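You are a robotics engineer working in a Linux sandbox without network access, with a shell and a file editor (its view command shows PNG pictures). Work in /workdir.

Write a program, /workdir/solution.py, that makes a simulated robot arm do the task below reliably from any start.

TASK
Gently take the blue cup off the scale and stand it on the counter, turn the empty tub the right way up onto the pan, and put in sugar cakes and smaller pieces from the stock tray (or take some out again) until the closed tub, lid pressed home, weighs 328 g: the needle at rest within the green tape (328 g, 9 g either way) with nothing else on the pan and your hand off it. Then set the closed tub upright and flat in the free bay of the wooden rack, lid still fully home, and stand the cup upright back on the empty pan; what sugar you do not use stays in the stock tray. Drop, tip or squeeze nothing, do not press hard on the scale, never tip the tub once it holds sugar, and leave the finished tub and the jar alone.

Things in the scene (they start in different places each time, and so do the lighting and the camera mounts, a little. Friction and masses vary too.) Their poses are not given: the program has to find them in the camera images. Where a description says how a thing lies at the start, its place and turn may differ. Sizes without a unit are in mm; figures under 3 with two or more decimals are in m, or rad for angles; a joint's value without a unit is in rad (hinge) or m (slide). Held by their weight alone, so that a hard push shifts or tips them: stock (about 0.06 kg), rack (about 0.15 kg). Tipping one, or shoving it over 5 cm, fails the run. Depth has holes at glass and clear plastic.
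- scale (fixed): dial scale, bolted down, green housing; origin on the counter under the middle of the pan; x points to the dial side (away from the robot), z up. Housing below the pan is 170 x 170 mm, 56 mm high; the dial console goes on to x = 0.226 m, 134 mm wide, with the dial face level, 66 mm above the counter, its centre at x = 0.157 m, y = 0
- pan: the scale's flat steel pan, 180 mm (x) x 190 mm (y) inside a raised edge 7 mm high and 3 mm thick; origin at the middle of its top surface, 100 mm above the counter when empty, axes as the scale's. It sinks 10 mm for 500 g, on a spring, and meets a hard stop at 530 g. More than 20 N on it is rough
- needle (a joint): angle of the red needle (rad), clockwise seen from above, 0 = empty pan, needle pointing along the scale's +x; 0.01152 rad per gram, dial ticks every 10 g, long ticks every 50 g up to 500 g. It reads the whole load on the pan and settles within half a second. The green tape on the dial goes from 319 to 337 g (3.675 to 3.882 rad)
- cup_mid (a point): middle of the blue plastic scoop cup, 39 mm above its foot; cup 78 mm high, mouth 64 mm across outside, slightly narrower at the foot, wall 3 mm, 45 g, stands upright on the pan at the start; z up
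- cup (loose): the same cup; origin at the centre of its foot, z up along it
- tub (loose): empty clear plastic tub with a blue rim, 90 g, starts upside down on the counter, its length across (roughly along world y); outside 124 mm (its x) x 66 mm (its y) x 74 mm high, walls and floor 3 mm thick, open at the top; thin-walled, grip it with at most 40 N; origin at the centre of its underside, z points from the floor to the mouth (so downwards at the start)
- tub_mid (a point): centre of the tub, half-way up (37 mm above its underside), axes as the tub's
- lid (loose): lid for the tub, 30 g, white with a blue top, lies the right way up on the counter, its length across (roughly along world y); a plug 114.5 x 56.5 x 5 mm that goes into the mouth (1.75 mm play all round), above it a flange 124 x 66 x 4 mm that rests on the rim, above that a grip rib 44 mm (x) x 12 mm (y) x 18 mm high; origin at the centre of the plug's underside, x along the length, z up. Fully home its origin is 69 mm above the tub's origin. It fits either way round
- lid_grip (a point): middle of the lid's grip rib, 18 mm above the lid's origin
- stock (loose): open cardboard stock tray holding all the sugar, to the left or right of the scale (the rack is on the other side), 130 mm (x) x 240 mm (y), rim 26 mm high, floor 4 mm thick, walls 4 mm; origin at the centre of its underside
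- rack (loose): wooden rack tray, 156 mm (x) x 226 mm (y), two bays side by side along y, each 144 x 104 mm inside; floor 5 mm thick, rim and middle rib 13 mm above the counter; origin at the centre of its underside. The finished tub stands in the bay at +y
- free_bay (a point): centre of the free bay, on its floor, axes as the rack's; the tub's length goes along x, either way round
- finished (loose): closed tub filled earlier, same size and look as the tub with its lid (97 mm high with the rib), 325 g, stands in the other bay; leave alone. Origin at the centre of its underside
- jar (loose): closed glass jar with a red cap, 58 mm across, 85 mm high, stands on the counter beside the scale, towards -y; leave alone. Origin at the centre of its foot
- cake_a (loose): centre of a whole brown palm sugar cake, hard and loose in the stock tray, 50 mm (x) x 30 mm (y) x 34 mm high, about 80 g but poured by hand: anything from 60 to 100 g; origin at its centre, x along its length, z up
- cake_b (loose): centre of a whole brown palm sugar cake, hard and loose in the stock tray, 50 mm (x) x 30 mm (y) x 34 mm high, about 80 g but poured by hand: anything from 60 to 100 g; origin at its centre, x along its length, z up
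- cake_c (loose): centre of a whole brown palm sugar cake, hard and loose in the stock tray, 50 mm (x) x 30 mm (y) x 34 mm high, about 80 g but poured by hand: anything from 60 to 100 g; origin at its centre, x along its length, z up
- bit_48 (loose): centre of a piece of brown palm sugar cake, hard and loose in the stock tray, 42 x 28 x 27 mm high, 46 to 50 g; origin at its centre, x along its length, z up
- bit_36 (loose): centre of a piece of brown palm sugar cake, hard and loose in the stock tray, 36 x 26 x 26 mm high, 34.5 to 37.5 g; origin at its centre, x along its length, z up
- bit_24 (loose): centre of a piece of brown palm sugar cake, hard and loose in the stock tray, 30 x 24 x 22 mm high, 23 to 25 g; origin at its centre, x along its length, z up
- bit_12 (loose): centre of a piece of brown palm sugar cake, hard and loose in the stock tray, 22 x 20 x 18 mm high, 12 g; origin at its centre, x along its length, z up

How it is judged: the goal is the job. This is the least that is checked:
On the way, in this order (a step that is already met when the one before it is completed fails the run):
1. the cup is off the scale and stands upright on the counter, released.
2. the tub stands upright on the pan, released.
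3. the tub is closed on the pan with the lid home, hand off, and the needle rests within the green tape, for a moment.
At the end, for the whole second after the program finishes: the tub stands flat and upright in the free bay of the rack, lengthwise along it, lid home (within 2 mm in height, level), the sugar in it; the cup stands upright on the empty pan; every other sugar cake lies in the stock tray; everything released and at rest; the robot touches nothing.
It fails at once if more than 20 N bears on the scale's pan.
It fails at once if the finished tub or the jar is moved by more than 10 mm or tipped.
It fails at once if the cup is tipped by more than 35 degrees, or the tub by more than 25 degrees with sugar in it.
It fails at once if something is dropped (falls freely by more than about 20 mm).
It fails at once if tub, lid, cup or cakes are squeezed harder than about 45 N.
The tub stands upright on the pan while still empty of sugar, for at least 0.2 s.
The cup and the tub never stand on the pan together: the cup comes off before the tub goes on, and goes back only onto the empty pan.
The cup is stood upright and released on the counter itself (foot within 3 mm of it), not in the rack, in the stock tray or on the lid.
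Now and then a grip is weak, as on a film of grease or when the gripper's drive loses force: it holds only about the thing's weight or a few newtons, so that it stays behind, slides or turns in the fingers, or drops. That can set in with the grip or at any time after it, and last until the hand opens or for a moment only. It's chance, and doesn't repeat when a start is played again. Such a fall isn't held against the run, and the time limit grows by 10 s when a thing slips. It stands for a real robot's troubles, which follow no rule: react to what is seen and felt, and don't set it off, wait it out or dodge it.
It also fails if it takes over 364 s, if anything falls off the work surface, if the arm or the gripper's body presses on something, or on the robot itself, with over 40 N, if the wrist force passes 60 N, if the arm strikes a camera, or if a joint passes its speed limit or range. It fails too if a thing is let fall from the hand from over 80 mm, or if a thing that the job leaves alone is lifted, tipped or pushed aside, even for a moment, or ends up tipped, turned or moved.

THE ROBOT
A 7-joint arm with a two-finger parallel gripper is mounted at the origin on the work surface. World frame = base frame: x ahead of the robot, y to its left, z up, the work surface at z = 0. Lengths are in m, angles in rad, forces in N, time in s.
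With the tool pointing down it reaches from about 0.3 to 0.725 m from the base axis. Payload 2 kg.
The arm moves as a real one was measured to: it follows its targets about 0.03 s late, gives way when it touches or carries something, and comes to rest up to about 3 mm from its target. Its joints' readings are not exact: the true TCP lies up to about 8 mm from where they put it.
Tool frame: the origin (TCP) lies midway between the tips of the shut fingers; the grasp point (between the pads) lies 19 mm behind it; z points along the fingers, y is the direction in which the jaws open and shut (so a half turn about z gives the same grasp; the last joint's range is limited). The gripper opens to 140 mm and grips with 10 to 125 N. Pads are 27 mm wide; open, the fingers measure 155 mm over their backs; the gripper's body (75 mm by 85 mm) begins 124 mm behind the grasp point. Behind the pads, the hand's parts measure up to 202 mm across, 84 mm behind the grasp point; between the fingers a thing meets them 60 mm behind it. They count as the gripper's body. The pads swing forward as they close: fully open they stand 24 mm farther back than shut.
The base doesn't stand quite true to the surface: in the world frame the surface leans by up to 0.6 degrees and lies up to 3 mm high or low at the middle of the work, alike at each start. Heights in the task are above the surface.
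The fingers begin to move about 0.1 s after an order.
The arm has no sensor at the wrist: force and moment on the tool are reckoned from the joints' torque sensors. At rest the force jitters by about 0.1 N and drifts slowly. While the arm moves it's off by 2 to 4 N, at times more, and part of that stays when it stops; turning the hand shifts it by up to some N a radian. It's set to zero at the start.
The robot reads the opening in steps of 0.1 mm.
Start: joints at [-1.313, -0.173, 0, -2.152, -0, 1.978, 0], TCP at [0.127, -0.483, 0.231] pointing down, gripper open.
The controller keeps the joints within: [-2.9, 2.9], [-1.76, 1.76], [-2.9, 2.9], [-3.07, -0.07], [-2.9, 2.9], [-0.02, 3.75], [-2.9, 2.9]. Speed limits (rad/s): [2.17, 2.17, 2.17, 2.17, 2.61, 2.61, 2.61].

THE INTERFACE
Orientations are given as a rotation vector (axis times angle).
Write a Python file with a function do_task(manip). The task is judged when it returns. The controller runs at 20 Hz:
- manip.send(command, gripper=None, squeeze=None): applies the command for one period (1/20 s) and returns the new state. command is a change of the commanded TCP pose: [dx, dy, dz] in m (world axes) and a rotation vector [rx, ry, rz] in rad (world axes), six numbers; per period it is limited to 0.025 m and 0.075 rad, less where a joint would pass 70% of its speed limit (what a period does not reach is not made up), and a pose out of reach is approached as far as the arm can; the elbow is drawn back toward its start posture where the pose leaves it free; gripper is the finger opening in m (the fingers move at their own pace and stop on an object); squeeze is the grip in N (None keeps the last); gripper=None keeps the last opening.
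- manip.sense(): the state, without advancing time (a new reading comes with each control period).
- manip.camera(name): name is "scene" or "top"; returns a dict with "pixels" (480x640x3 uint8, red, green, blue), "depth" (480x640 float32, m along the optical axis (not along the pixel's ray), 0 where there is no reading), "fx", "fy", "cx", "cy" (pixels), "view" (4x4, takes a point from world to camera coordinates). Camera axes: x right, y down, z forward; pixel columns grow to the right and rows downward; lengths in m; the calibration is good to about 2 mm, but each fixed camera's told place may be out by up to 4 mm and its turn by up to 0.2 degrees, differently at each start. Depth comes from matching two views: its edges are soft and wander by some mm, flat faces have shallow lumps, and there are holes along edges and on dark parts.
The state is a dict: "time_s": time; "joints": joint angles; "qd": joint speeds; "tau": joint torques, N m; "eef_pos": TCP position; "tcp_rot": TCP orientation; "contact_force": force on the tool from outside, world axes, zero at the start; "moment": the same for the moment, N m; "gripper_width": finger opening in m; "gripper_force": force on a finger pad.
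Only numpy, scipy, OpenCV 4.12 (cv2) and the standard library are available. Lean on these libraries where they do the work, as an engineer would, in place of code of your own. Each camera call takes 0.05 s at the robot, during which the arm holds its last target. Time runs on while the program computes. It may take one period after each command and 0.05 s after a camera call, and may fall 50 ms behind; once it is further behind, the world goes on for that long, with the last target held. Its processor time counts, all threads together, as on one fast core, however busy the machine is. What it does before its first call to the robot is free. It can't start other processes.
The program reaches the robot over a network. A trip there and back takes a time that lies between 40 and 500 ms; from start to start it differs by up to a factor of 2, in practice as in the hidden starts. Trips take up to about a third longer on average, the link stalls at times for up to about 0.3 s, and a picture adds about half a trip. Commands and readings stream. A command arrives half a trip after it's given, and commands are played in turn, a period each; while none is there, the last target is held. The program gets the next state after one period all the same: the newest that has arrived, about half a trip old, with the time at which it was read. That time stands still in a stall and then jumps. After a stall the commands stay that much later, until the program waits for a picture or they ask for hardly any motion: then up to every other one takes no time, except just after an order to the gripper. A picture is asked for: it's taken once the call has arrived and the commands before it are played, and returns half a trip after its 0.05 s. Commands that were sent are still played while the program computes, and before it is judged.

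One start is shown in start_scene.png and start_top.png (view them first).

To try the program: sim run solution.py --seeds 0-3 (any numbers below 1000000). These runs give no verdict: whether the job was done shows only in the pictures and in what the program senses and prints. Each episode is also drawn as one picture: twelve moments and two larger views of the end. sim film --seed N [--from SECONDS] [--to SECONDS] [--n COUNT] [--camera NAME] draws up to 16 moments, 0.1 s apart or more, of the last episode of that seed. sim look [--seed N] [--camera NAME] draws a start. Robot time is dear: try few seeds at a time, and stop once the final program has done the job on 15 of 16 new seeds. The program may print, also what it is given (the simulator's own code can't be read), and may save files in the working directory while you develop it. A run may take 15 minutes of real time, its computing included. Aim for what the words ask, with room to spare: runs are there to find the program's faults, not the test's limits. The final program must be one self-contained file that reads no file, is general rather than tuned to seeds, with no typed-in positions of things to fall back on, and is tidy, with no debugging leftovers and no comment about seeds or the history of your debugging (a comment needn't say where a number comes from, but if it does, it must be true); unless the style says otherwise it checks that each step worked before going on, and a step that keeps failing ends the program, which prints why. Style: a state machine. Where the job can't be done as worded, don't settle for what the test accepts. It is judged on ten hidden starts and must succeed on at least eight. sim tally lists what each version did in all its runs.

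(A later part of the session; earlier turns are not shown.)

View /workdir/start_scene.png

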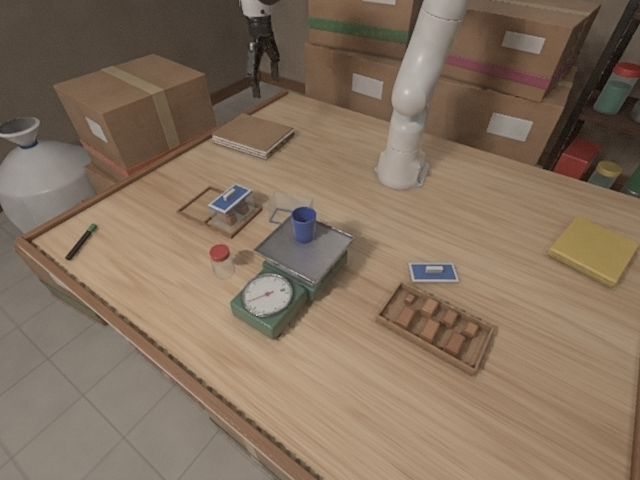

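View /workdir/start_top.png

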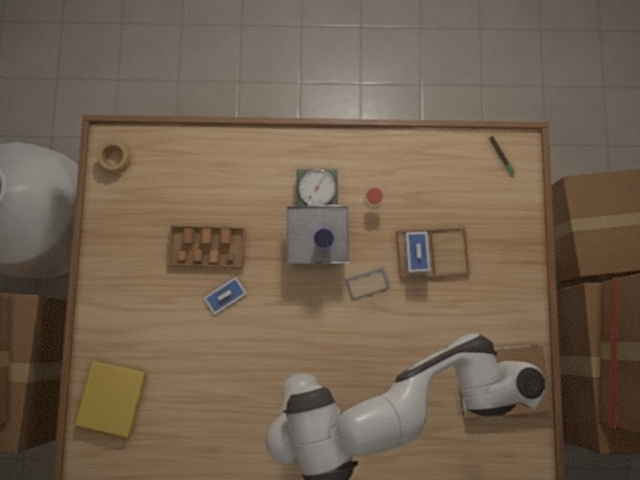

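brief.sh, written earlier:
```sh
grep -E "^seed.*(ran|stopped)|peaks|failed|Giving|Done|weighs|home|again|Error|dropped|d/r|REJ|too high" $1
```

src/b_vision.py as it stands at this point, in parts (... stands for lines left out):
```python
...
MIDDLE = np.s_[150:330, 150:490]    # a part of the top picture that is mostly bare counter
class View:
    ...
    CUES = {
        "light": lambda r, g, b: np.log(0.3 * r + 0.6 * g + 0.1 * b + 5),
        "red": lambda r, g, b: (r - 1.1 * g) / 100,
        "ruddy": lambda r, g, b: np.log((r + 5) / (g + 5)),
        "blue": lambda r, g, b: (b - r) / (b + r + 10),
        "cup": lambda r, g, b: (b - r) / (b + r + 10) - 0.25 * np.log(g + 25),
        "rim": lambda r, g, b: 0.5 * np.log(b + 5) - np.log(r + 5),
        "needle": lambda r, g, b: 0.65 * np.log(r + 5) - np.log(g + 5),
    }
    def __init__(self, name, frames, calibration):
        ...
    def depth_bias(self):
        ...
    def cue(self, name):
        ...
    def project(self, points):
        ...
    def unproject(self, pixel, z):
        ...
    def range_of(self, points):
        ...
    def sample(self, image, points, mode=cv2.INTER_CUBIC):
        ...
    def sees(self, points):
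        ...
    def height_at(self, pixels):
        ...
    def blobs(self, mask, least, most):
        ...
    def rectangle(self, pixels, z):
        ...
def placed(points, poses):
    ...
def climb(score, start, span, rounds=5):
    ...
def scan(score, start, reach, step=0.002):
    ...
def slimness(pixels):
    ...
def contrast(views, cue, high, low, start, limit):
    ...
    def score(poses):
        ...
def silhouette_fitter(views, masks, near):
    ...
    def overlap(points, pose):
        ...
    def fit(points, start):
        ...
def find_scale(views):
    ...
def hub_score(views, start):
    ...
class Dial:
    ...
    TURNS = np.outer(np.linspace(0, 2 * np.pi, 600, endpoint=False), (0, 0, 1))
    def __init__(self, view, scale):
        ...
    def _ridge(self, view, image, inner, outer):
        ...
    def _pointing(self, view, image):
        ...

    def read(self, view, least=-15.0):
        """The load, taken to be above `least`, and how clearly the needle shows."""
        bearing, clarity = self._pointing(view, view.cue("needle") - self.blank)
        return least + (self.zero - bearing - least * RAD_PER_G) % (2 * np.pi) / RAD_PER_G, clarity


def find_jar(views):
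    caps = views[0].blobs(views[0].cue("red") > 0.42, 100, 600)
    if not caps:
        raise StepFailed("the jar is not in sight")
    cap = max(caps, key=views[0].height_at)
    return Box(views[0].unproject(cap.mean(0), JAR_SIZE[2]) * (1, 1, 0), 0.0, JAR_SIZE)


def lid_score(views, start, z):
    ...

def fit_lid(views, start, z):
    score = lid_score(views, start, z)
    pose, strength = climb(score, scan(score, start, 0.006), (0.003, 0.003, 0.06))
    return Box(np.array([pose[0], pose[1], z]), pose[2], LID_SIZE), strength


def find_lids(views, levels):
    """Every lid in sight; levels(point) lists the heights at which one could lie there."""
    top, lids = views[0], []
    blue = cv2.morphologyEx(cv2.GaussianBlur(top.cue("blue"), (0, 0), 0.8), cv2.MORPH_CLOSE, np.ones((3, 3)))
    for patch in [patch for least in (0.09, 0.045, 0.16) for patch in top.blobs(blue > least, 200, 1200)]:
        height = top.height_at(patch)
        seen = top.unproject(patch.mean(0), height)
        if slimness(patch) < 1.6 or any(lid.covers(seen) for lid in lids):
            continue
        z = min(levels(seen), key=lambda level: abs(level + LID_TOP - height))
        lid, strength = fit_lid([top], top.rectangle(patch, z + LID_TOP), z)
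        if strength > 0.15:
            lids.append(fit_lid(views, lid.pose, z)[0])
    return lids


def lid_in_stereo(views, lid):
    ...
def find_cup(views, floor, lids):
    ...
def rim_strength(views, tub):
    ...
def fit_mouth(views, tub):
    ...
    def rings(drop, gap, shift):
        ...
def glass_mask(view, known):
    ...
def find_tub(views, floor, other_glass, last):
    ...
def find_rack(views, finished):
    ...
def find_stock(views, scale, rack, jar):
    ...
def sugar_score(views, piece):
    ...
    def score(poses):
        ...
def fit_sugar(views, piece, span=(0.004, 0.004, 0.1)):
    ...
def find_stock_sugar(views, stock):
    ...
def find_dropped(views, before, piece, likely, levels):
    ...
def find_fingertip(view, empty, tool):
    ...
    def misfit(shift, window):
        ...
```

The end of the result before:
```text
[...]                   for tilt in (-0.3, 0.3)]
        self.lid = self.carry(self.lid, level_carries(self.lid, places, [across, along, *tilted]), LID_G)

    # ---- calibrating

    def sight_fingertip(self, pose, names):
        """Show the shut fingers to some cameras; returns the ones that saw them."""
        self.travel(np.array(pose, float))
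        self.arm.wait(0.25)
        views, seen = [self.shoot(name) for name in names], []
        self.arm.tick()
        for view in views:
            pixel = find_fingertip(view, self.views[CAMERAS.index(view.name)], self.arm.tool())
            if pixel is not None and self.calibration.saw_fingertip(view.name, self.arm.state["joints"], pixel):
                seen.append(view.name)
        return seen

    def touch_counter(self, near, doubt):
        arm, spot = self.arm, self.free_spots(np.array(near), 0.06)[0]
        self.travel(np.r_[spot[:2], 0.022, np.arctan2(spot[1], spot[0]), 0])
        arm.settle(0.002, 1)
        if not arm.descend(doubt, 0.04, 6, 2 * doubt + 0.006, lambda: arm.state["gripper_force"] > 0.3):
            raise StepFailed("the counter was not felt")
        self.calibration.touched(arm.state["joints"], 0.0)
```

```bash
cd /workdir && sed -n '520,2000p' src/d_job.py
```

```bash
cd /workdir && sim run solution.py --seeds 200-207 > f2.txt; sh brief.sh f2.txt; grep drawn f2.txt
```

```text
        self.calibration.touched(arm.state["joints"], 0.0)

    def touch_pan(self):
        arm = self.arm
        spot = max(self.scale.world(circle(0.06, self.pan_z, 8)), key=lambda p: np.linalg.norm(p - self.cup.foot))
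        away = spot - self.cup.foot
        pose = np.r_[spot, wrap(np.arctan2(away[1], away[0]), np.pi), 0]
        seen = self.sight_fingertip(raised(pose, 0.11), ["scene"])
        arm.settle(0.002, 1)
        arm.move(raised(pose, 0.008), 0.15)
        self.feel_pan(pose[2] - 0.001)
        arm.wait(0.3)
        self.calibration.touched(arm.state["joints"], self.pan_z - self.pressed())
        return seen

    def aim_at_dial(self):
        self.scale = find_scale(self.views)
        self.dials = {view.name: Dial(view, self.scale) for view in self.views}
        self.read_scale()

    # ---- states

    def survey(self):
        """Find the things roughly, enough to move among them."""
        start, count = self.arm.time, 3
        self.views = [self.shoot(name, count) for name in CAMERAS]
        self.arm.lag = np.clip(0.85 * (self.arm.time - start) / (2 * count), 0.2, 0.8)
        self.locate_all(self.views[:1])
        return self.calibrate

    def calibrate(self):
        """Tie hand, cameras and counter together by showing the fingertips and touching down."""
        self.arm.tick(gripper=0.0, squeeze=15)
        seen = self.sight_fingertip((0.38, -0.24, 0.15, -1.3, 0.7), CAMERAS)
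        self.touch_counter((0.42, -0.33), 0.011)
        seen += self.sight_fingertip((0.55, -0.35, 0.14, -0.5, 0), ["scene"])
        seen += self.sight_fingertip((0.66, -0.3, 0.15, -1.2, 0.7), CAMERAS)
        self.aim_at_dial()
        seen += self.touch_pan()
        seen += self.sight_fingertip((0.55, 0.36, 0.14, 0.5, 0), ["scene"])
        self.touch_counter((0.42, 0.35), 0.006)
        seen += self.sight_fingertip((0.38, 0.3, 0.15, 1.3, 0.7), CAMERAS)
        self.touch_counter((0.3, 0.05), 0.004)
        for lid in self.locate_all(self.views):
            pixels = [view.project(fit_lid([view], lid.pose, lid.foot[2])[0].world((0, 0, LID_TOP)))
                      for view in self.views]
            if self.views[1].sees(lid.points()).all() and self.calibration.saw_twice(pixels, lid.foot[2] + LID_TOP):
                seen.append("top")
        if seen.count("top") < 2 or seen.count("scene") < 3:
            raise StepFailed("the fingertips were not seen often enough")
        self.aim_at_dial()
        self.locate_all(self.views)
        self.sugar = find_stock_sugar(self.views, self.stock)
        return self.cup_off

    def cup_off(self):
        self.move_cup(self.free_spots(np.array([0.35, -0.5 * self.tub.foot[1]]), 0.095, self.cup)[:12:3])
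        return self.see_cup

    def see_cup(self):
        self.look(self.cup)
        self.locate_cup()
        standing = self.cup.mouth == "up" and self.cup.foot[2] == 0 and not self.lid.covers(self.cup.foot, 0.03)
        return self.turn_tub if standing and self.load < 20 else self.cup_off

    def turn_tub(self):
        """Give the tub a quarter turn about the jaws; the last one sets it on the pan."""
        tub = self.tub
        plain = Grip(tub.size[1], 25, (0, 0, tub.size[2] / 2 - 0.008), 0.022, 0.02, 0.022)
        on_pan = [Vessel(self.pan_spot, self.scale.yaw + side * QUARTER, TUB_SIZE) for side in (-1, 1)]
        sites = self.turning_sites(tub)
        if tub.mouth == "up":
            ways = [carries(tub, result, plain) for result in on_pan]
        elif tub.mouth == "side":
            ways = [carries(tub, result, grip, 0, QUARTER)
                    for result, grip in product(on_pan, leaning(plain, (0.013, 0, 0.004)))]
        else:
            starts = (tub, replace(tub, yaw=tub.yaw + np.pi))
            ways = [carries(start, Vessel(spot, yaw, TUB_ON_END, "side"), grip, cost, QUARTER)
                    for start, (spot, yaw, cost), grip in product(starts, sites, leaning(plain, (0.004, 0, 0.013)))]
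        if tub.mouth != "up":    # with no room to lean the hand, first move the tub into the open
            ways += [carries(tub, replace(tub, foot=spot, yaw=yaw), plain, 6 + cost) for spot, yaw, cost in sites]
        self.tub = self.carry(tub, sum(ways, []), self.load)
        return self.see_tub

    def see_tub(self):
        left = self.tub
        self.look(left, count=3 if self.upset else 1)
        self.locate_tub(self.views)
        if (not self.upset and (self.tub.mouth, self.tub.size) == (left.mouth, left.size)
                and np.linalg.norm(self.tub.foot - left.foot) < 0.007 and abs(wrap(self.tub.yaw - left.yaw)) < 0.25):
            self.tub = left    # the hand knows its pose better than the depth holes do
        if not self.stands_on_pan(self.tub):
            return self.turn_tub
        self.tub = fit_mouth(self.views, self.tub)
        return self.choose_sugar

    def choose_sugar(self):
        """Two cakes, then the one or two smaller pieces that bring the weight closest."""
        print(f"         the open tub weighs {self.load:.1f} g")
        self.open_load, inside = self.load, self.contents()
        if sum(piece.kind == CAKE for piece in inside) < 2:
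            self.piece = min((piece for piece in self.sugar if piece.kind == CAKE and piece not in inside),
                             key=lambda piece: piece.mishaps + np.linalg.norm(piece.foot - self.tub.foot))
            self.adding = True
            return self.move_sugar
        small = [piece for piece in self.sugar if piece.kind != CAKE]
        have = set(small) & set(inside)
        need = TARGET_G - self.lid_grams - self.load + sum(piece.grams for piece in have)

        def cost(group):
            miss = abs(need - sum(piece.grams for piece in group))
            return max(3, miss) + 5 * (miss > TAPE_G - 1) + sum(max(1, 2 * p.mishaps - 1) for p in group ^ have)

        wanted = min((set(group) for count in range(3) for group in combinations(small, count)), key=cost)
        if wanted == have:
            return self.lid_on
        self.adding = have <= wanted
        self.piece = max(wanted - have if self.adding else have - wanted, key=lambda piece: piece.grams)
        return self.move_sugar

    def move_sugar(self):
        piece, self.views_before = self.piece, self.views
        hold = (0, 0, PAD_DEPTH + max(0.005, piece.size[2] - 0.021) - piece.size[2] / 2)
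        grips = [Grip(piece.size[1 - along], 15, hold + about_z(along * QUARTER)[:, 0] * -0.012 * tilt, spare, 0.006,
                      0.012, along * QUARTER, tilt, 5 * along + 15 * abs(tilt) + 300 * (0.016 - spare))
                 for along, tilt, spare in product((0, 1), (0, -0.4, 0.4, -0.7, 0.7), (0.016, 0.008))]
        places = self.places_in_tub(piece) if self.adding else []
        if not self.stock.covers(piece.foot):
            places += self.places_in_stock(piece)
        if piece.mishaps:    # an awkward grip may only do for laying it on the counter
            places += [(self.free_spots(self.stock.foot, 0.07, piece)[0], self.stock.yaw, 60)]
        result = self.carry(piece, level_carries(piece, places, grips), piece.grams)
        piece.foot, piece.yaw = result.foot, result.yaw
        return self.weigh

    def weigh(self):
        """Check by the needle that the piece arrived; if not, find it and have it moved again."""
        piece = self.piece
        self.look(self.stock)
        self.shift_tub(fit_mouth(self.views, replace(self.tub, foot=np.r_[self.tub.foot[:2], self.pan_z])))
        change = self.load - self.open_load
        expected = piece.grams * (self.tub.covers(piece.foot) - (not self.adding))
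        if self.upset or abs(change - expected) > (26 if piece.kind == CAKE else 7):
            piece.mishaps += 1
            self.locate_dropped(piece)
        if self.adding and self.on_pan(piece):
            piece.grams = change
        if self.tub.covers(piece.foot):
            cake_in_fingers = Sugar(piece.foot, 0, np.add(SUGAR_SIZE[CAKE], (0, 0.018, 0)))
            in_the_way = len(self.contents()) == 1 and not self.places_in_tub(cake_in_fingers)
            settled = piece.top < self.tub.foot[2] + LID_HOME - 0.001 and not in_the_way
        else:
            settled = self.stock.covers(piece.foot, -0.01) and piece.foot[2] < 0.01
        return self.choose_sugar if settled else self.move_sugar

    def lid_on(self):
        self.move_lid([(self.tub.world((0, 0, LID_HOME)), self.tub.yaw, 0)])
        self.load = self.open_load + self.lid_grams
        return self.press_lid

    def press_lid(self):
        """Press lightly on the rib; hand height and needle together tell whether the lid is home."""
        arm, rib = self.arm, self.pan_z + LID_HOME + LID_SIZE[2]
        above = np.r_[self.lid.foot[:2], rib + 0.009, arm.goal[3], 0]
        arm.set_opening(0.0)
        if np.linalg.norm(above[:3] - arm.goal[:3]) > 0.02:
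            self.travel(above)
        arm.move(above)
        arm.settle(0.0015, 1)
        self.feel_pan(rib - 0.001)
        arm.wait(0.3)
        proud = self.pressed() + arm.tool()[2, 3] - rib
        print(f"         the lid is {proud * 1000:+.1f} mm from home")
        arm.move(above)
        if abs(proud) < 0.0012:
            return self.check_weight
        self.look()
        self.locate_lid()
        return self.lid_off

    def lid_off(self):
        self.move_lid([(spot, self.lid.yaw, 0) for spot in self.free_spots(self.lid.foot, 0.09, self.lid)[:12:3]])
        return self.see_lid

    def see_lid(self):
        self.look(self.lid)
        self.locate_lid()
        if self.on_pan(self.lid) or self.lid.foot[2] > 0:
            miss = self.tub.local(self.lid.foot) - (0, 0, LID_HOME)
            return self.press_lid if np.all(np.abs(miss) < (0.012, 0.012, 0.003)) else self.lid_off
        self.shift_tub(fit_mouth(self.views, self.tub))
        return self.choose_sugar

    def check_weight(self):
        self.look(count=2)
        self.locate_closed_tub()
        print(f"         the closed tub weighs {self.load:.1f} g")
        self.lid_grams = self.load - self.open_load
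        return self.store_tub if abs(self.load - TARGET_G) <= TAPE_G - 1 else self.lid_off

    def store_tub(self):
        balance = sum(piece.grams * self.tub.local(piece.foot)[0] for piece in self.contents()) / TARGET_G
        grips = [Grip(TUB_SIZE[1], 26, (balance, 0, 0.02), spare, 0.012, 0.02, cost=cost)
                 for spare, cost in ((0.022, 0), (0.01, 2))]
        ways = level_carries(self.tub, [(self.bay.foot, self.bay.yaw, 0)], grips)
        self.shift_tub(self.carry(self.tub, ways, self.load))
        return self.see_rack

    def see_rack(self):
        self.look(self.bay, self.cup)
        if self.load > 50:
            return self.see_lid
        self.locate_closed_tub()
        if not all(self.bay.covers(point, 0.002) for point in self.tub.points(2)):
            return self.store_tub
        if abs(self.tub.foot[2] - RACK_FLOOR) > 0.002:
            print("         the lid stands too high: the tub is not flat in the bay, or not shut")
            return self.store_tub
        self.locate_cup()
        return self.cup_back

    def cup_back(self):
        self.move_cup([self.pan_spot])
        return self.see_pan

    def see_pan(self):
        self.look()
        self.locate_cup()
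        return None if self.stands_on_pan(self.cup) else self.cup_back


def do_task(manip):
    Job(manip).run()
```

```text
seed 200: ran (227.39 s, 1.53 s of it while the program computed)
  peaks (forces smoothed over 0.04 s; joint_speed as a share of its limit): {'wrist_N': 9.53, 'joint_speed': 0.59}
             the open tub weighs 90.9 g
    114.7 s  the grip is weak; gripping again
             the open tub weighs 161.8 g
             the open tub weighs 245.0 g
             the open tub weighs 294.7 g
             the lid is -0.1 mm from home
             the closed tub weighs 326.9 g
    Done.
seed 201: ran (241.02 s, 1.4 s of it while the program computed)
  peaks (forces smoothed over 0.04 s; joint_speed as a share of its limit): {'wrist_N': 9.84, 'joint_speed': 0.54}
             the open tub weighs 91.0 g
             the open tub weighs 165.5 g
             the open tub weighs 263.3 g
             the open tub weighs 298.6 g
             the lid is -0.2 mm from home
             the closed tub weighs 328.7 g
    Done.
seed 202: ran (250.97 s, 1.49 s of it while the program computed)
  peaks (forces smoothed over 0.04 s; joint_speed as a share of its limit): {'wrist_N': 7.77, 'joint_speed': 0.61}
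             the open tub weighs 90.3 g
             the open tub weighs 156.5 g
             the open tub weighs 235.5 g
             the open tub weighs 285.0 g
             the open tub weighs 297.7 g
             the lid is +0.0 mm from home
             the closed tub weighs 328.9 g
    Done.
seed 203: ran (270.57 s, 1.53 s of it while the program computed)
  peaks (forces smoothed over 0.04 s; joint_speed as a share of its limit): {'wrist_N': 11.0, 'joint_speed': 0.67}
             the open tub weighs 90.6 g
             the open tub weighs 160.9 g
             the open tub weighs 224.2 g
    164.8 s  move_sugar failed: the grip went weak
             the open tub weighs 224.3 g
             the open tub weighs 269.9 g
             the open tub weighs 293.7 g
             the lid is -0.2 mm from home
             the closed tub weighs 323.2 g
    Done.
seed 204: ran (256.79 s, 1.66 s of it while the program computed)
  peaks (forces smoothed over 0.04 s; joint_speed as a share of its limit): {'wrist_N': 9.88, 'joint_speed': 0.57}
     99.7 s  turn_tub failed: the grip went weak
             the open tub weighs 90.2 g
             the open tub weighs 185.4 g
             the open tub weighs 246.6 g
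             the open tub weighs 296.9 g
             the lid is -0.1 mm from home
             the closed tub weighs 328.2 g
    Done.
seed 205: ran (279.07 s, 1.49 s of it while the program computed)
  peaks (forces smoothed over 0.04 s; joint_speed as a share of its limit): {'wrist_N': 12.15, 'joint_speed': 0.58}
             the open tub weighs 89.8 g
    130.0 s  the grip is weak; gripping again
             the open tub weighs 182.1 g
             the open tub weighs 242.4 g
             the open tub weighs 289.9 g
             the open tub weighs 302.1 g
             the lid is +0.1 mm from home
             the closed tub weighs 331.2 g
    Done.
seed 206: ran (282.02 s, 1.32 s of it while the program computed)
  peaks (forces smoothed over 0.04 s; joint_speed as a share of its limit): {'wrist_N': 12.26, 'joint_speed': 0.61}
     69.0 s  see_cup failed: the cup is not in sight
             the open tub weighs 90.8 g
             the open tub weighs 160.2 g
             the open tub weighs 233.1 g
             the open tub weighs 282.9 g
             the open tub weighs 294.2 g
             the lid is -0.2 mm from home
             the closed tub weighs 326.0 g
    260.1 s  see_rack failed: the cup is not in sight
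    Done.
seed 207: ran (257.68 s, 1.45 s of it while the program computed)
  peaks (forces smoothed over 0.04 s; joint_speed as a share of its limit): {'wrist_N': 10.77, 'joint_speed': 0.57}
     78.0 s  turn_tub failed: the grip went weak
             the open tub weighs 88.9 g
             the open tub weighs 182.1 g
             the open tub weighs 250.8 g
             the open tub weighs 301.9 g
             the lid is -0.2 mm from home
             the closed tub weighs 331.6 g
    Done.
seed 200 drawn, picture: /workdir/pics/film_101_200.png
seed 201 drawn, picture: /workdir/pics/film_101_201.png
seed 202 drawn, picture: /workdir/pics/film_101_202.png
seed 203 drawn, picture: /workdir/pics/film_101_203.png
seed 204 drawn, picture: /workdir/pics/film_101_204.png
seed 205 drawn, picture: /workdir/pics/film_101_205.png
seed 206 drawn, picture: /workdir/pics/film_101_206.png
seed 207 drawn, picture: /workdir/pics/film_101_207.png
```

View /workdir/pics/film_101_206.png

```bash
cd /workdir && awk '/^seed 206: /,/^seed 207: /' f2.txt | head -60; grep -n "def find_cup" -A62 src/b_vision.py; sim tally | tail -2
```

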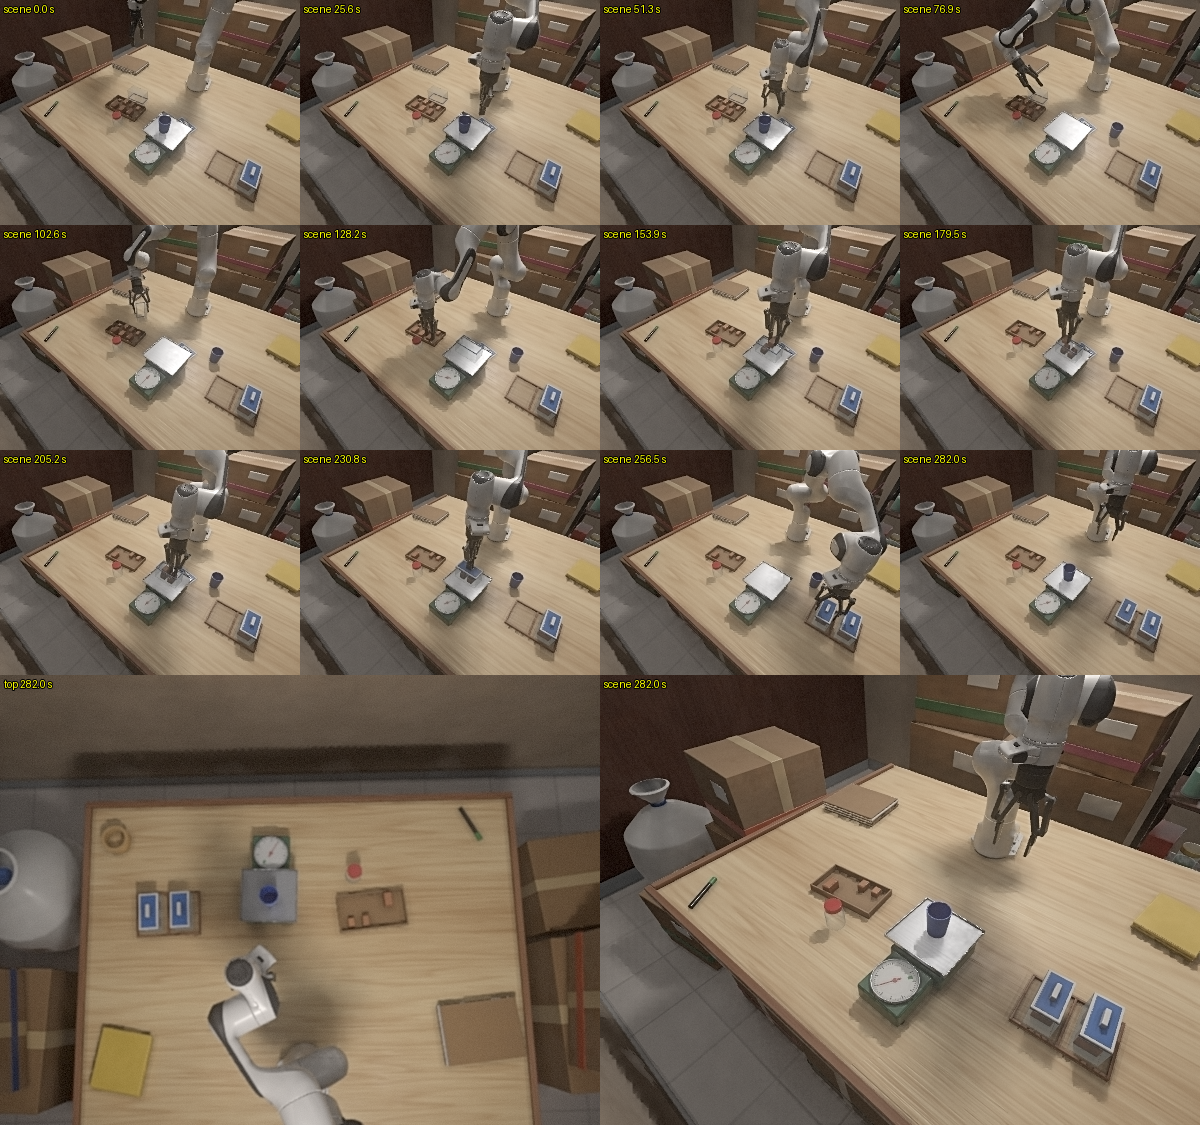

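```text
seed 206: ran (282.02 s, 1.32 s of it while the program computed)
  peaks (forces smoothed over 0.04 s; joint_speed as a share of its limit): {'wrist_N': 12.26, 'joint_speed': 0.61}
  printed:
      0.0 s  survey
      2.7 s  calibrate
     50.5 s  cup_off
     66.7 s  see_cup
     69.0 s  see_cup failed: the cup is not in sight
     69.0 s  see_cup
     70.5 s  turn_tub
     92.1 s  see_tub
     95.2 s  turn_tub
    116.7 s  see_tub
    120.1 s  choose_sugar
             the open tub weighs 90.8 g
    120.1 s  move_sugar
    141.2 s  weigh
    143.7 s  choose_sugar
             the open tub weighs 160.2 g
    143.7 s  move_sugar
    163.2 s  weigh
    165.7 s  choose_sugar
             the open tub weighs 233.1 g
    165.7 s  move_sugar
    184.6 s  weigh
    187.0 s  choose_sugar
             the open tub weighs 282.9 g
    187.0 s  move_sugar
    207.7 s  weigh
    210.3 s  choose_sugar
             the open tub weighs 294.2 g
    210.3 s  lid_on
    232.3 s  press_lid
             the lid is -0.2 mm from home
    236.5 s  check_weight
             the closed tub weighs 326.0 g
    239.9 s  store_tub
    256.8 s  see_rack
    260.1 s  see_rack failed: the cup is not in sight
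    260.1 s  see_rack
    261.8 s  cup_back
    278.0 s  see_pan
    Done.
seed 207: ran (257.68 s, 1.45 s of it while the program computed)
270:def find_cup(views, floor, lids):
271-    """The cup, standing or lying; floor(point) is the height of the ground there.
272-
273-    Glare can turn it grey for one camera, so blue patches from both are tried.
274-    """
275-    top, fits = views[0], []
276-    width, _, length = CUP_SIZE
277-    standing = np.vstack([circle(CUP_FOOT / 2, 0), circle(width / 2, length)])
278-    lying = standing[:, ::-1] + (-length / 2, 0, width / 2)
279-    for seen in [view.unproject(patch.mean(0), view.height_at(patch))
280-                 for view in views for patch in view.blobs(view.cue("blue") > 0.09, 150, 2500)]:
281-        if any(lid.covers(seen) and seen[2] < lid.top + 0.02 for lid in lids):
282-            continue
283-        z = floor(seen)
284-        inner, outer, start = circle(0.02, z + length / 2), circle(0.06, z + length / 2), seen * (1, 1, 0)
285-        disc = contrast([top], "cup", circle(0.024, z + length / 2), circle(0.046, z + length / 2), start, 1.0)
286-        start, masks = scan(disc, start, 0.04, 0.004), []
287-        for view in views:
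288-            inside, around = (np.median(view.sample(view.cue("cup"), placed(ring, start))) for ring in (inner, outer))
289-            masks.append(np.clip((view.cue("cup") - around) / max(inside - around, 0.15) * 2.4 - 0.5, 0, 1))
290-        fit = silhouette_fitter(views, masks, (start[0], start[1], z + length))
291-        pose, score, share = fit(standing + (0, 0, z), start)
292-        own = [(score, share, Vessel(np.r_[pose[:2], z], 0.0, CUP_SIZE, "up"))]
293-        for yaw in np.arange(4) * QUARTER if share < 0.8 else ():
294-            pose, score, share = fit(lying + (0, 0, z), start + (0, 0, yaw))
295-            own.append((score, share, Vessel(np.r_[pose[:2], z], pose[2], CUP_SIZE[::-1], "side")))
296-        fits.append(max(own, key=lambda fit: fit[0])[1:])
297-    share, cup = max(fits, key=lambda fit: fit[0], default=(0, None))
298-    if share < 0.3:
299-        raise StepFailed("the cup is not in sight")
300-    return cup
301-
302-
303-def rim_strength(views, tub):
304-    """How well the pictures show a blue rim where this pose of the tub has it."""
305-    x, y, z = tub.size
306-    if tub.mouth == "side":
307-        rings = [outline(z - TUB_WALL, y - TUB_WALL, x / 2 - 0.002 + shift)[:, ::-1] + (0, 0, z / 2)
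308-                 for shift in (0, -0.012, 0.012)]
309-    else:
310-        rings = [outline(x - TUB_WALL, y - TUB_WALL, z - 0.002 if tub.mouth == "up" else 0.002, grow, (24, 12))
311-                 for grow in (0, -0.007, 0.007)]
312-    on, inside, outside = (ring + (0, 0, tub.foot[2]) for ring in rings)
313-    dark, blue = (contrast(views, cue, np.vstack([on, on]), np.vstack([inside, outside]), tub.pose, limit)
314-                  for cue, limit in (("rim", 0.3), ("blue", 0.1)))
315-    share = 0.5 if tub.mouth == "side" else 1.0    # an upright rim is one line from above, not four
316-    return share * climb(lambda poses: dark(poses) + blue(poses), tub.pose, (0.003, 0.003, 0.03), 2)[1]
317-
318-
319-def fit_mouth(views, tub):
320-    """The pose of the upright tub, closely enough for the lid.
321-
322-    From above the rim shows as a blue line; from the side it is the rim's dark
323-    faces towards the camera that stand out.
324-    """
325-    def rings(drop, gap, shift):
326-        on, inside, outside = (outline(tub.size[0] - TUB_WALL, tub.size[1] - TUB_WALL, tub.top - drop, grow, (48, 24))
327-                               + shift for grow in (0, -gap, gap))
328-        return np.vstack([on, on]), np.vstack([inside, outside])
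329-
330-    (top, scene), start = views, tub.pose
331-    facing = np.sign(tub.local(scene.unproject(scene.project(tub.foot), tub.top))) * (0.0015, 0.002, 0)
332-    above = contrast([top], "blue", *rings(0.003, 0.007, 0), start, 0.1)
version 13, inject.py: 3 runs, on seeds 101-103; peak wrist force 11 N, highest fall 5 mm, largest shift of a thing to be left alone 0 mm
version 14, solution.py as it stands: 8 runs, on seeds 200-207; peak wrist force 12 N, highest fall 5 mm, largest shift of a thing to be left alone 0 mm
```

```bash
cd /workdir && cat src/z_rec.py r.py; sim run dev.py --seeds 206 > g.txt; sh brief.sh g.txt
```

```text


# ======== development recorder (not part of the solution)
import pickle, os, traceback, copy
np.set_printoptions(suppress=True,linewidth=200,precision=1)
class Rec:
    def __init__(s,m): s.m=m; s.log=[]; s.fr=[]; s.job=None; s.g=(.14,0)
    def sense(s): return s.m.sense()
    def send(s,c,gripper=None,squeeze=None):
        st=s.m.send(c,gripper=gripper,squeeze=squeeze); s.g=(s.g[0] if gripper is None else gripper,squeeze or s.g[1])
        s.log.append((st,s.job.arm.goal,s.g,s.job.arm.held)); return st
    def camera(s,n):
        f=s.m.camera(n); s.fr.append((s.m.sense()['time_s'],n,f)); return f
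def spy(cls,name,fmt):
    f=getattr(cls,name)
    def g(self,*a,**k):
        r=f(self,*a,**k); t=fmt(self,r,*a)
        if t: print('      .',name,t)
        return r
    g.__name__=name; setattr(cls,name,g)
_ab=Calibration._absorb; INN=[]
def ab(self,res,sig):
    v=np.atleast_1d(res(self.errors)); r=_ab(self,res,sig); INN.append((res,sig,r,v)); return r
Calibration._absorb=ab
spy(Job,'calibrate',lambda s,r:' '.join(f"{'' if ok else 'REJ'}{np.atleast_1d(f(s.calibration.errors))*(1 if g>.1 else 1e3)}" for f,g,ok,v in INN)+f"\n        {s.calibration.errors[14:]*1e3} "+str([(p.kind,*(s.stock.local(p.foot)[:2]*1e3).round().astype(int).tolist()) for p in sorted(s.sugar,key=lambda p:(p.kind,p.foot[1]))]))
spy(Job,'feel_pan',lambda s,r,*a:f'{r*1e3:.1f} exy={s.arm.error()[:2]*1e3}')
spy(Job,'read_scale',lambda s,r:str(np.array([s.dials[v.name].read(v)[0] for v in s.views])))
spy(Arm,'grip',lambda s,r,*a:f"t={s.time:.1f} w={s.opening*1e3:.1f} f={s.state['gripper_force']:.1f} err={s.error()[:3]*1e3}")
spy(Job,'lower',lambda s,r,th,res,z:f'dz={(s.arm.tool()[2,3]-z)*1e3:.1f} goal={(s.arm.goal[2]-z)*1e3:.1f} exy={s.arm.error()[:2]*1e3}')
spy(Job,'locate_dropped',lambda s,r,p:f'{p.foot*1e3} {p.yaw:.2f} {p.size}')
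spy(Job,'choose',lambda s,r,*a:f'spin={r.grip.spin:.1f} tilt={r.grip.tilt:.2f} in={r.grip.spare_in} yaw {r.pick[3]:.2f}>{r.put[3]:.2f} to {r.result.foot*1e3}')
spy(Job,'see_tub',lambda s,r:f'{(s.tub.foot-s.pan_spot)*1e3}')
def track(name,attr):
    f=getattr(Job,name)
    def g(s,*a,**k):
        o=getattr(s,attr); r=f(s,*a,**k); n=getattr(s,attr)
        if o is not None: print('      .',name,n.foot*1e3,'moved',(n.foot-o.foot)*1e3,round(float(wrap(n.yaw-o.yaw,np.pi)),3),getattr(n,'mouth',''))
        return r
    setattr(Job,name,g)
for n,a in(('locate_tub','tub'),('shift_tub','tub'),('locate_cup','cup'),('locate_lid','lid')):
    if hasattr(Job,n): track(n,a)
def do_task(manip):
    r=Rec(manip); j=r.job=Job(r)
    try: j.run()
    except Exception: print(traceback.format_exc())
    d='d/r%d'%int(abs(r.fr[0][2]['view'][0,3])*1e7); os.makedirs(d,exist_ok=True); print(d)
    pickle.dump((r.log,j.calibration.errors,[(t,n) for t,n,f in r.fr]),open(d+'/log.pkl','wb'))
    for i,(t,n,f) in enumerate(r.fr): pickle.dump(f,open(f'{d}/{i}.pkl','wb'))
import pickle,sys
exec(open('solution.py').read())
np.set_printoptions(suppress=True,linewidth=220,precision=2)
class Run:
    def __init__(s,k):
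        s.d=f'd/r{k}';s.log,e,s.idx=pickle.load(open(s.d+'/log.pkl','rb'));s.cal=Calibration();s.cal.errors=e
        s.first=[View(n,[s.f(i) for i in range(3*j,3*j+3)],s.cal) for j,n in enumerate(CAMERAS)]
    def f(s,i): return pickle.load(open(f'{s.d}/{i}.pkl','rb'))
    def at(s,t): return [View(n,[s.f(min((i for i,x in enumerate(s.idx) if x[1]==n),key=lambda i:abs(s.idx[i][0]-t)))],s.cal) for n in CAMERAS]
    def dump(s,a,b,k=2):
        for st,g,gr,h in s.log[::k]:
            if a<=st['time_s']<=b: print(f"{st['time_s']:.2f}",g[:3]*1e3,s.cal.tool(st['joints'])[:3,3]*1e3,st['contact_force'],f"w={st['gripper_width']*1e3:.1f} f={st['gripper_force']:.1f}")
def crop(v,p,h=60,k=4,depth=False):
    u=v.project(np.array(p,float)).round().astype(int);im=np.clip(v.rgb*1.25,0,255).astype('u1')
    if depth: im[v.depth==0]=(255,0,255)
    return cv2.resize(im[u[1]-h:u[1]+h,u[0]-h:u[0]+h,::-1],None,fx=k,fy=k,interpolation=cv2.INTER_CUBIC)
seed 206: ran (279.88 s, 2.15 s of it while the program computed)
  peaks (forces smoothed over 0.04 s; joint_speed as a share of its limit): {'wrist_N': 9.5, 'joint_speed': 0.61}
             the open tub weighs 91.1 g
             the open tub weighs 160.4 g
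             the open tub weighs 233.4 g
             the open tub weighs 283.0 g
             the open tub weighs 294.2 g
             the lid is -0.1 mm from home
             the closed tub weighs 326.4 g
    257.7 s  see_rack failed: the cup is not in sight
    Done.
    d/r175885
```

```bash
cd /workdir && grep -nE "cup|rack" g.txt; grep -n "def cue" -A28 src/b_vision.py; grep -n "def blobs" -A14 src/b_vision.py;  grep -n "def silhouette_fitter" -A40 src/b_vision.py; cat > q.py <<'E'
from r import *
R=Run(175885)
ims=[]
for t in (68,257.3,259):
    vs=R.at(t)
    for v in vs:
        print(t,v.name,[(len(p),v.unproject(p.mean(0),v.height_at(p))) for p in v.blobs(v.cue('blue')>0.09,20,2500)])
        print('   .05',[(len(p)) for p in v.blobs(v.cue('blue')>0.05,20,4500)])
    ims.append(np.hstack([v.rgb.astype('u1')[...,::-1] for v in vs]))
cv2.imwrite('o.png',np.vstack(ims[:2]))
E
python3 q.py
```

View /workdir/o.png

```text
8:          . locate_cup [583.3  94.6  99.1] moved [ 0.6 -2.7 -0.9] 0.0 up
11:          . locate_cup [583.2  94.8  99.1] moved [-0.1  0.2 -0. ] 0.0 up
15:     50.5 s  cup_off
19:     66.6 s  see_cup
21:          . locate_cup [361.  302.1   0. ] moved [1.  2.1 0. ] 0.0 up
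100:    254.1 s  see_rack
104:    257.7 s  see_rack failed: the cup is not in sight
105:    257.7 s  see_rack
109:          . locate_cup [361.2 302.3   0. ] moved [0.2 0.2 0. ] 0.0 up
110:    259.4 s  cup_back
117:          . locate_cup [556.2 106.9  99.1] moved [-2.  -0.3 -0.9] 0.0 up
32:    def cue(self, name):
33-        if name not in self._cues:
34-            self._cues[name] = self.CUES[name](*cv2.split(self.rgb))
35-        return self._cues[name]
36-
37-    def project(self, points):
38-        return self.calibration.project(self.name, points)
39-
40-    def unproject(self, pixel, z):
41-        return self.calibration.unproject(self.name, pixel, z)
42-
43-    def range_of(self, points):
44-        row = self.calibration.matrix(self.name)[2]
45-        return np.asarray(points) @ row[:3] + row[3]
46-
47-    def sample(self, image, points, mode=cv2.INTER_CUBIC):
48-        pixels = self.project(points).astype(np.float32)
49-        values = cv2.remap(image, pixels.reshape(-1, pixels.shape[-2], 2), None, mode)
50-        return values.reshape(pixels.shape[:-1])
51-
52-    def sees(self, points):
53-        depth = self.sample(self.depth, points, cv2.INTER_NEAREST)
54-        return (depth == 0) | (depth > self.range_of(points) - 0.05)
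55-
56-    def height_at(self, pixels):
57-        """Rough height of what some pixels show, from the depth picture."""
58-        depth = self.depth[pixels[:, 1], pixels[:, 0]]
59-        if not depth.any():
60-            return 0.0
64:    def blobs(self, mask, least, most):
65-        """The pixels of each solid patch of a mask within the work area, largest first."""
66-        mask = cv2.morphologyEx(mask.astype(np.uint8), cv2.MORPH_OPEN, np.ones((3, 3), np.uint8))
67-        _, labels, stats, centres = cv2.connectedComponentsWithStats(mask)
68-        found = []
69-        for label in np.flatnonzero((stats[:, 4] >= least) & (stats[:, 4] <= most)):
70-            x, y, _ = self.unproject(centres[label], 0)
71-            if 0.12 < x < 0.9 and abs(y) < 0.65:
72-                found.append(np.argwhere(labels == label)[:, ::-1])
73-        return sorted(found, key=len, reverse=True)
74-
75-    def rectangle(self, pixels, z):
76-        """(x, y, yaw of the long side) of a patch that lies at height z."""
77-        hull = cv2.convexHull(pixels.astype(np.int32))[:, 0]
78-        flat = np.float32([self.unproject(pixel, z)[:2] for pixel in hull])
127:def silhouette_fitter(views, masks, near):
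128-    """Returns fit(points, start) -> (pose, score, score per pixel), matching a convex body to masks."""
129-    sums = []
130-    for view, mask in zip(views, masks):
131-        hidden = (view.depth > 0) & (view.depth < view.range_of(near) - 0.07) & (mask < 0.5)
132-        sums.append(np.cumsum((2 * mask - 1) * ~hidden, axis=1, dtype=np.float32))
133-    steps = (np.arange(16)[:, None, None] + 0.5) / 16
134-    unit = np.array([0.005, 0.005, 0.1])
135-
136-    def overlap(points, pose):
137-        # Green's theorem: the sum inside a hull is the row sums taken round its edge.
138-        total = area = 0.0
139-        for view, rows in zip(views, sums):
140-            hull = cv2.convexHull(view.project(placed(points, pose)[0]).astype(np.float32))[:, 0]
141-            edges = np.roll(hull, -1, 0) - hull
142-            path = (hull + steps * edges - (0.5, 0)).astype(np.float32)
143-            total += cv2.remap(rows, path, None, cv2.INTER_LINEAR).mean(0) @ edges[:, 1]
144-            area += cv2.contourArea(hull)
145-        return total, area
146-
147-    def fit(points, start):
148-        result = minimize(lambda d: -overlap(points, start + d * unit)[0], np.zeros(3), method="Nelder-Mead",
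149-                          options={"initial_simplex": np.eye(4, 3, -1), "xatol": 0.04, "fatol": 1, "maxfev": 120})
150-        pose = start + result.x * unit
151-        return pose, -result.fun, -result.fun / overlap(points, pose)[1]
152-    return fit
153-
154-
155-def find_scale(views):
156-    """The scale, as the box of its pan standing on the counter."""
157-    top = views[0]
158-    grey = top.cue("blue") > 0.5 * np.median(top.cue("blue")[MIDDLE]) - 0.01
159-    glass = [patch for patch in top.blobs(top.depth == 0, 700, 2000)
160-             if grey[patch[:, 1], patch[:, 0]].mean() > 0.7]
161-    if not glass:
162-        raise StepFailed("the dial is not in sight")
163-    dial = max((top.unproject(patch.mean(0), DIAL_Z) for patch in glass), key=lambda point: point[0])
164-    start, back = (dial[0], dial[1], 0), (DIAL_X, 0, 0)
165-    hub = hub_score(views, start)
166-    start = scan(hub, start, 0.01)
167-    pan = contrast(views[:1], "blue", outline(*PAN_SIZE, -0.004, (40, 40)) - back,
68 top [(486, array([0.52, 0.52, 0.08])), (431, array([0.4 , 0.14, 0.01])), (151, array([0.36, 0.31, 0.01]))]
   .05 [557, 498, 227]
68 scene [(1146, array([0.53, 0.52, 0.09]))]
   .05 [1268, 223]
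257.3 top [(487, array([0.52, 0.52, 0.08])), (444, array([0.53, 0.42, 0.08])), (124, array([0.37, 0.32, 0.02]))]
   .05 [561, 511, 226]
257.3 scene [(1145, array([0.53, 0.52, 0.09])), (910, array([0.54, 0.42, 0.09]))]
   .05 [1267, 1018, 219]
259 top [(483, array([0.53, 0.42, 0.08])), (478, array([0.53, 0.52, 0.08])), (238, array([0.37, 0.31, 0.02]))]
   .05 [566, 541, 265]
259 scene [(1139, array([0.53, 0.52, 0.09])), (942, array([0.54, 0.42, 0.09]))]
   .05 [1250, 1056, 263]
```

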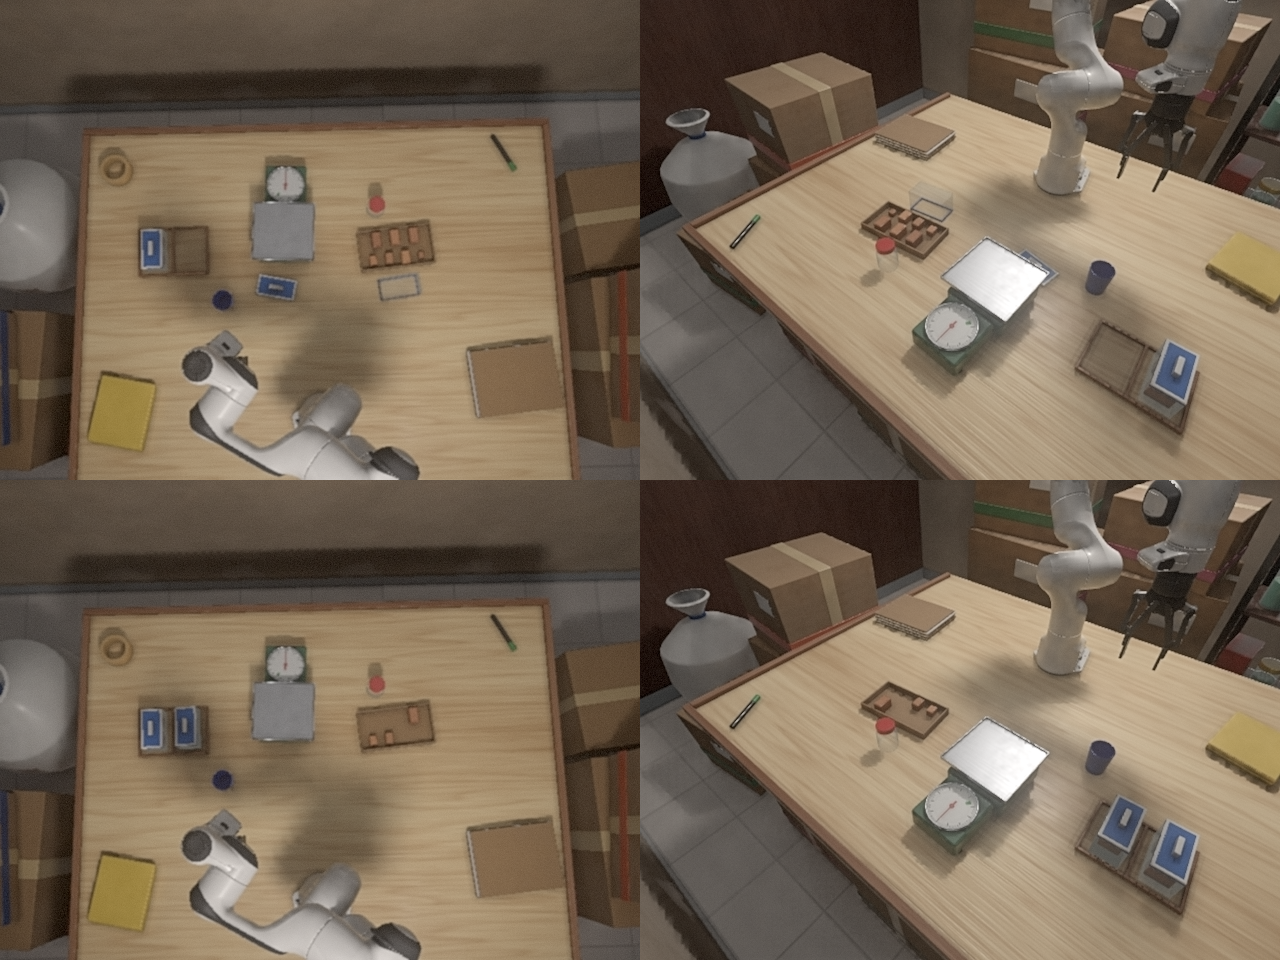

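```bash
cd /workdir && sed -n 1,31p src/b_vision.py; grep -n "def find_lids" -A32 src/b_vision.py;grep -n "def find_jar" -A14 src/b_vision.py; ls d | head -100 | tr '\n' ' '; cat t4.py
```

```text
# ------------------------------------------------------------------ vision

MIDDLE = np.s_[150:330, 150:490]    # a part of the top picture that is mostly bare counter


class View:
    """The mean of a few pictures from one camera, with the colour cues drawn from it."""

    CUES = {
        "light": lambda r, g, b: np.log(0.3 * r + 0.6 * g + 0.1 * b + 5),
        "red": lambda r, g, b: (r - 1.1 * g) / 100,
        "ruddy": lambda r, g, b: np.log((r + 5) / (g + 5)),
        "blue": lambda r, g, b: (b - r) / (b + r + 10),
        "cup": lambda r, g, b: (b - r) / (b + r + 10) - 0.25 * np.log(g + 25),
        "rim": lambda r, g, b: 0.5 * np.log(b + 5) - np.log(r + 5),
        "needle": lambda r, g, b: 0.65 * np.log(r + 5) - np.log(g + 5),
    }

    def __init__(self, name, frames, calibration):
        self.name, self.calibration = name, calibration
        calibration.told.setdefault(name, frames[0])
        self.rgb = sum(frame["pixels"].astype(np.float32) for frame in frames) / len(frames)
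        valid = sum((frame["depth"] > 0).astype(np.float32) for frame in frames)
        self.depth = sum(frame["depth"] for frame in frames) / np.maximum(valid, 1) * (valid >= len(frames) / 2)
        self._cues = {}

    @cached_property
    def depth_bias(self):
        counter = np.array(list(product(np.linspace(0.3, 0.75, 30), np.linspace(-0.5, 0.5, 60), [0])))
        return np.median(self.sample(self.depth, counter, cv2.INTER_NEAREST) - self.range_of(counter))

243:def find_lids(views, levels):
244-    """Every lid in sight; levels(point) lists the heights at which one could lie there."""
245-    top, lids = views[0], []
246-    blue = cv2.morphologyEx(cv2.GaussianBlur(top.cue("blue"), (0, 0), 0.8), cv2.MORPH_CLOSE, np.ones((3, 3)))
247-    for patch in [patch for least in (0.09, 0.045, 0.16) for patch in top.blobs(blue > least, 200, 1200)]:
248-        height = top.height_at(patch)
249-        seen = top.unproject(patch.mean(0), height)
250-        if slimness(patch) < 1.6 or any(lid.covers(seen) for lid in lids):
251-            continue
252-        z = min(levels(seen), key=lambda level: abs(level + LID_TOP - height))
253-        lid, strength = fit_lid([top], top.rectangle(patch, z + LID_TOP), z)
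254-        if strength > 0.15:
255-            lids.append(fit_lid(views, lid.pose, z)[0])
256-    return lids
257-
258-
259-def lid_in_stereo(views, lid):
260-    """Slide a lid along the top camera's line of sight to where the other camera sees it."""
261-    top, fits = views[0], []
262-    pixel = top.project(lid.world((0, 0, LID_TOP)))
263-    for z in np.arange(max(-0.004, lid.foot[2] - 0.05), lid.foot[2] + 0.05, 0.001):
264-        trial = replace(lid, foot=top.unproject(pixel, z + LID_TOP) - (0, 0, LID_TOP))
265-        if views[1].sees(trial.points()).mean() > 0.7:
266-            fits.append((lid_score(views[1:], trial.pose, z)(trial.pose)[0], trial))
267-    return max(fits + [(0.2, lid)], key=lambda fit: fit[0])[1]
268-
269-
270-def find_cup(views, floor, lids):
271-    """The cup, standing or lying; floor(point) is the height of the ground there.
272-
273-    Glare can turn it grey for one camera, so blue patches from both are tried.
274-    """
275-    top, fits = views[0], []
223:def find_jar(views):
224-    caps = views[0].blobs(views[0].cue("red") > 0.42, 100, 600)
225-    if not caps:
226-        raise StepFailed("the jar is not in sight")
227-    cap = max(caps, key=views[0].height_at)
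228-    return Box(views[0].unproject(cap.mean(0), JAR_SIZE[2]) * (1, 1, 0), 0.0, JAR_SIZE)
229-
230-
231-def lid_score(views, start, z):
232-    """A score of poses for a lid with its underside at z, by the white border of its blue top."""
233-    blue = (0.109, 0.051, z + LID_TOP)
234-    return contrast(views, "light", outline(*blue, 0.002, (36, 18)), outline(*blue, -0.002, (36, 18)), start, 0.6)
235-
236-
237-def fit_lid(views, start, z):
c0.pkl c4.pkl cal.pkl m0.pkl m4.pkl q0.pkl r101157 r102077 r114375 r130857 r17092 r175885 r205621 r224162 r226561 r234353 r23764 r274341 r34558 r371574 r37671 r40366 r48867 r5280 r57143 r58961 r65209 r66086 r69313 r70814 s0.pkl s1.pkl s10.pkl s11.pkl s12.pkl s13.pkl s14.pkl s15.pkl s16.pkl s17.pkl s18.pkl s19.pkl s2.pkl s20.pkl s21.pkl s22.pkl s23.pkl s24.pkl s25.pkl s26.pkl s27.pkl s28.pkl s29.pkl s3.pkl s30.pkl s31.pkl s32.pkl s33.pkl s34.pkl s35.pkl s36.pkl s37.pkl s38.pkl s39.pkl s4.pkl s40.pkl s41.pkl s42.pkl s43.pkl s44.pkl s45.pkl s46.pkl s47.pkl s5.pkl s6.pkl s7.pkl s8.pkl s9.pkl from r import *
import time,traceback
class Fake:
    def __init__(s,d): s.d=d;s.i=0
    def sense(s): return s.d['s']
    def camera(s,n): s.i+=1;return s.d[n][s.i%3]
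def fake_carry(s,thing,ways,g):
    w=s.choose(thing,ways);print(f"[{w.grip.spin:.1f},{w.grip.tilt:.2f},{w.cost:.1f}]",end='');return w.result
Job.carry=fake_carry
for i in map(int,sys.argv[1:]) if sys.argv[1:] else range(48):
    j=Job(Fake(pickle.load(open(f'd/s{i}.pkl','rb'))));print(i,end=' ')
    try:
        j.calibration.errors[21:]=(-.0032,0,-.008);j.survey();print(j.cup.mouth,j.tub.mouth,end=' ');V=j.views;c0=j.cup.foot
        st=(*j.console.foot[:2],0);j.calibration.saw_twice([v.project((*climb(hub_score([v],st),scan(hub_score([v],st),st,.02),(.002,.002,0))[0][:2],NEEDLE_Z)) for v in V],NEEDLE_Z)
        for l in find_lids(V[:1],lambda p:(0,.074)):
            if V[1].sees(l.points()).all(): j.calibration.saw_twice([v.project(fit_lid([v],l.pose,l.foot[2])[0].world((0,0,LID_TOP))) for v in V],l.foot[2]+LID_TOP)
        j.aim_at_dial();j.locate_all(V);print(j.cup.mouth,j.tub.mouth,((j.cup.foot-c0)*1e3).round(),np.array([j.dials[v.name].read(v)[0] for v in V]).round(1),'rack',(j.rack.local(j.finished.foot)[:2]*1e3).round(),round(wrap(j.rack.yaw-j.finished.yaw,np.pi),2),end=' ')
        j.sugar=find_stock_sugar(V,j.stock)
        print([p.kind for p in sorted(j.sugar,key=lambda p:(j.stock.local(p.foot)[0]>0,p.foot[1]))]==[12,48,36,24,80,80,80],(np.mean([j.stock.local(p.foot)[:2] for p in j.sugar],0)*1e3).round(),end=' ')
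        j.cup_off()
        for _ in range(3):
            if not j.on_pan(j.tub): j.turn_tub()
        for p in sorted(j.sugar,key=lambda p:-p.kind)[1::][:3]+[min(j.sugar,key=lambda p:p.kind)]: j.piece=p;j.move_sugar()
        j.lid_on();j.store_tub();j.cup_back();print()
    except StepFailed as e: print('FAIL',e)
```

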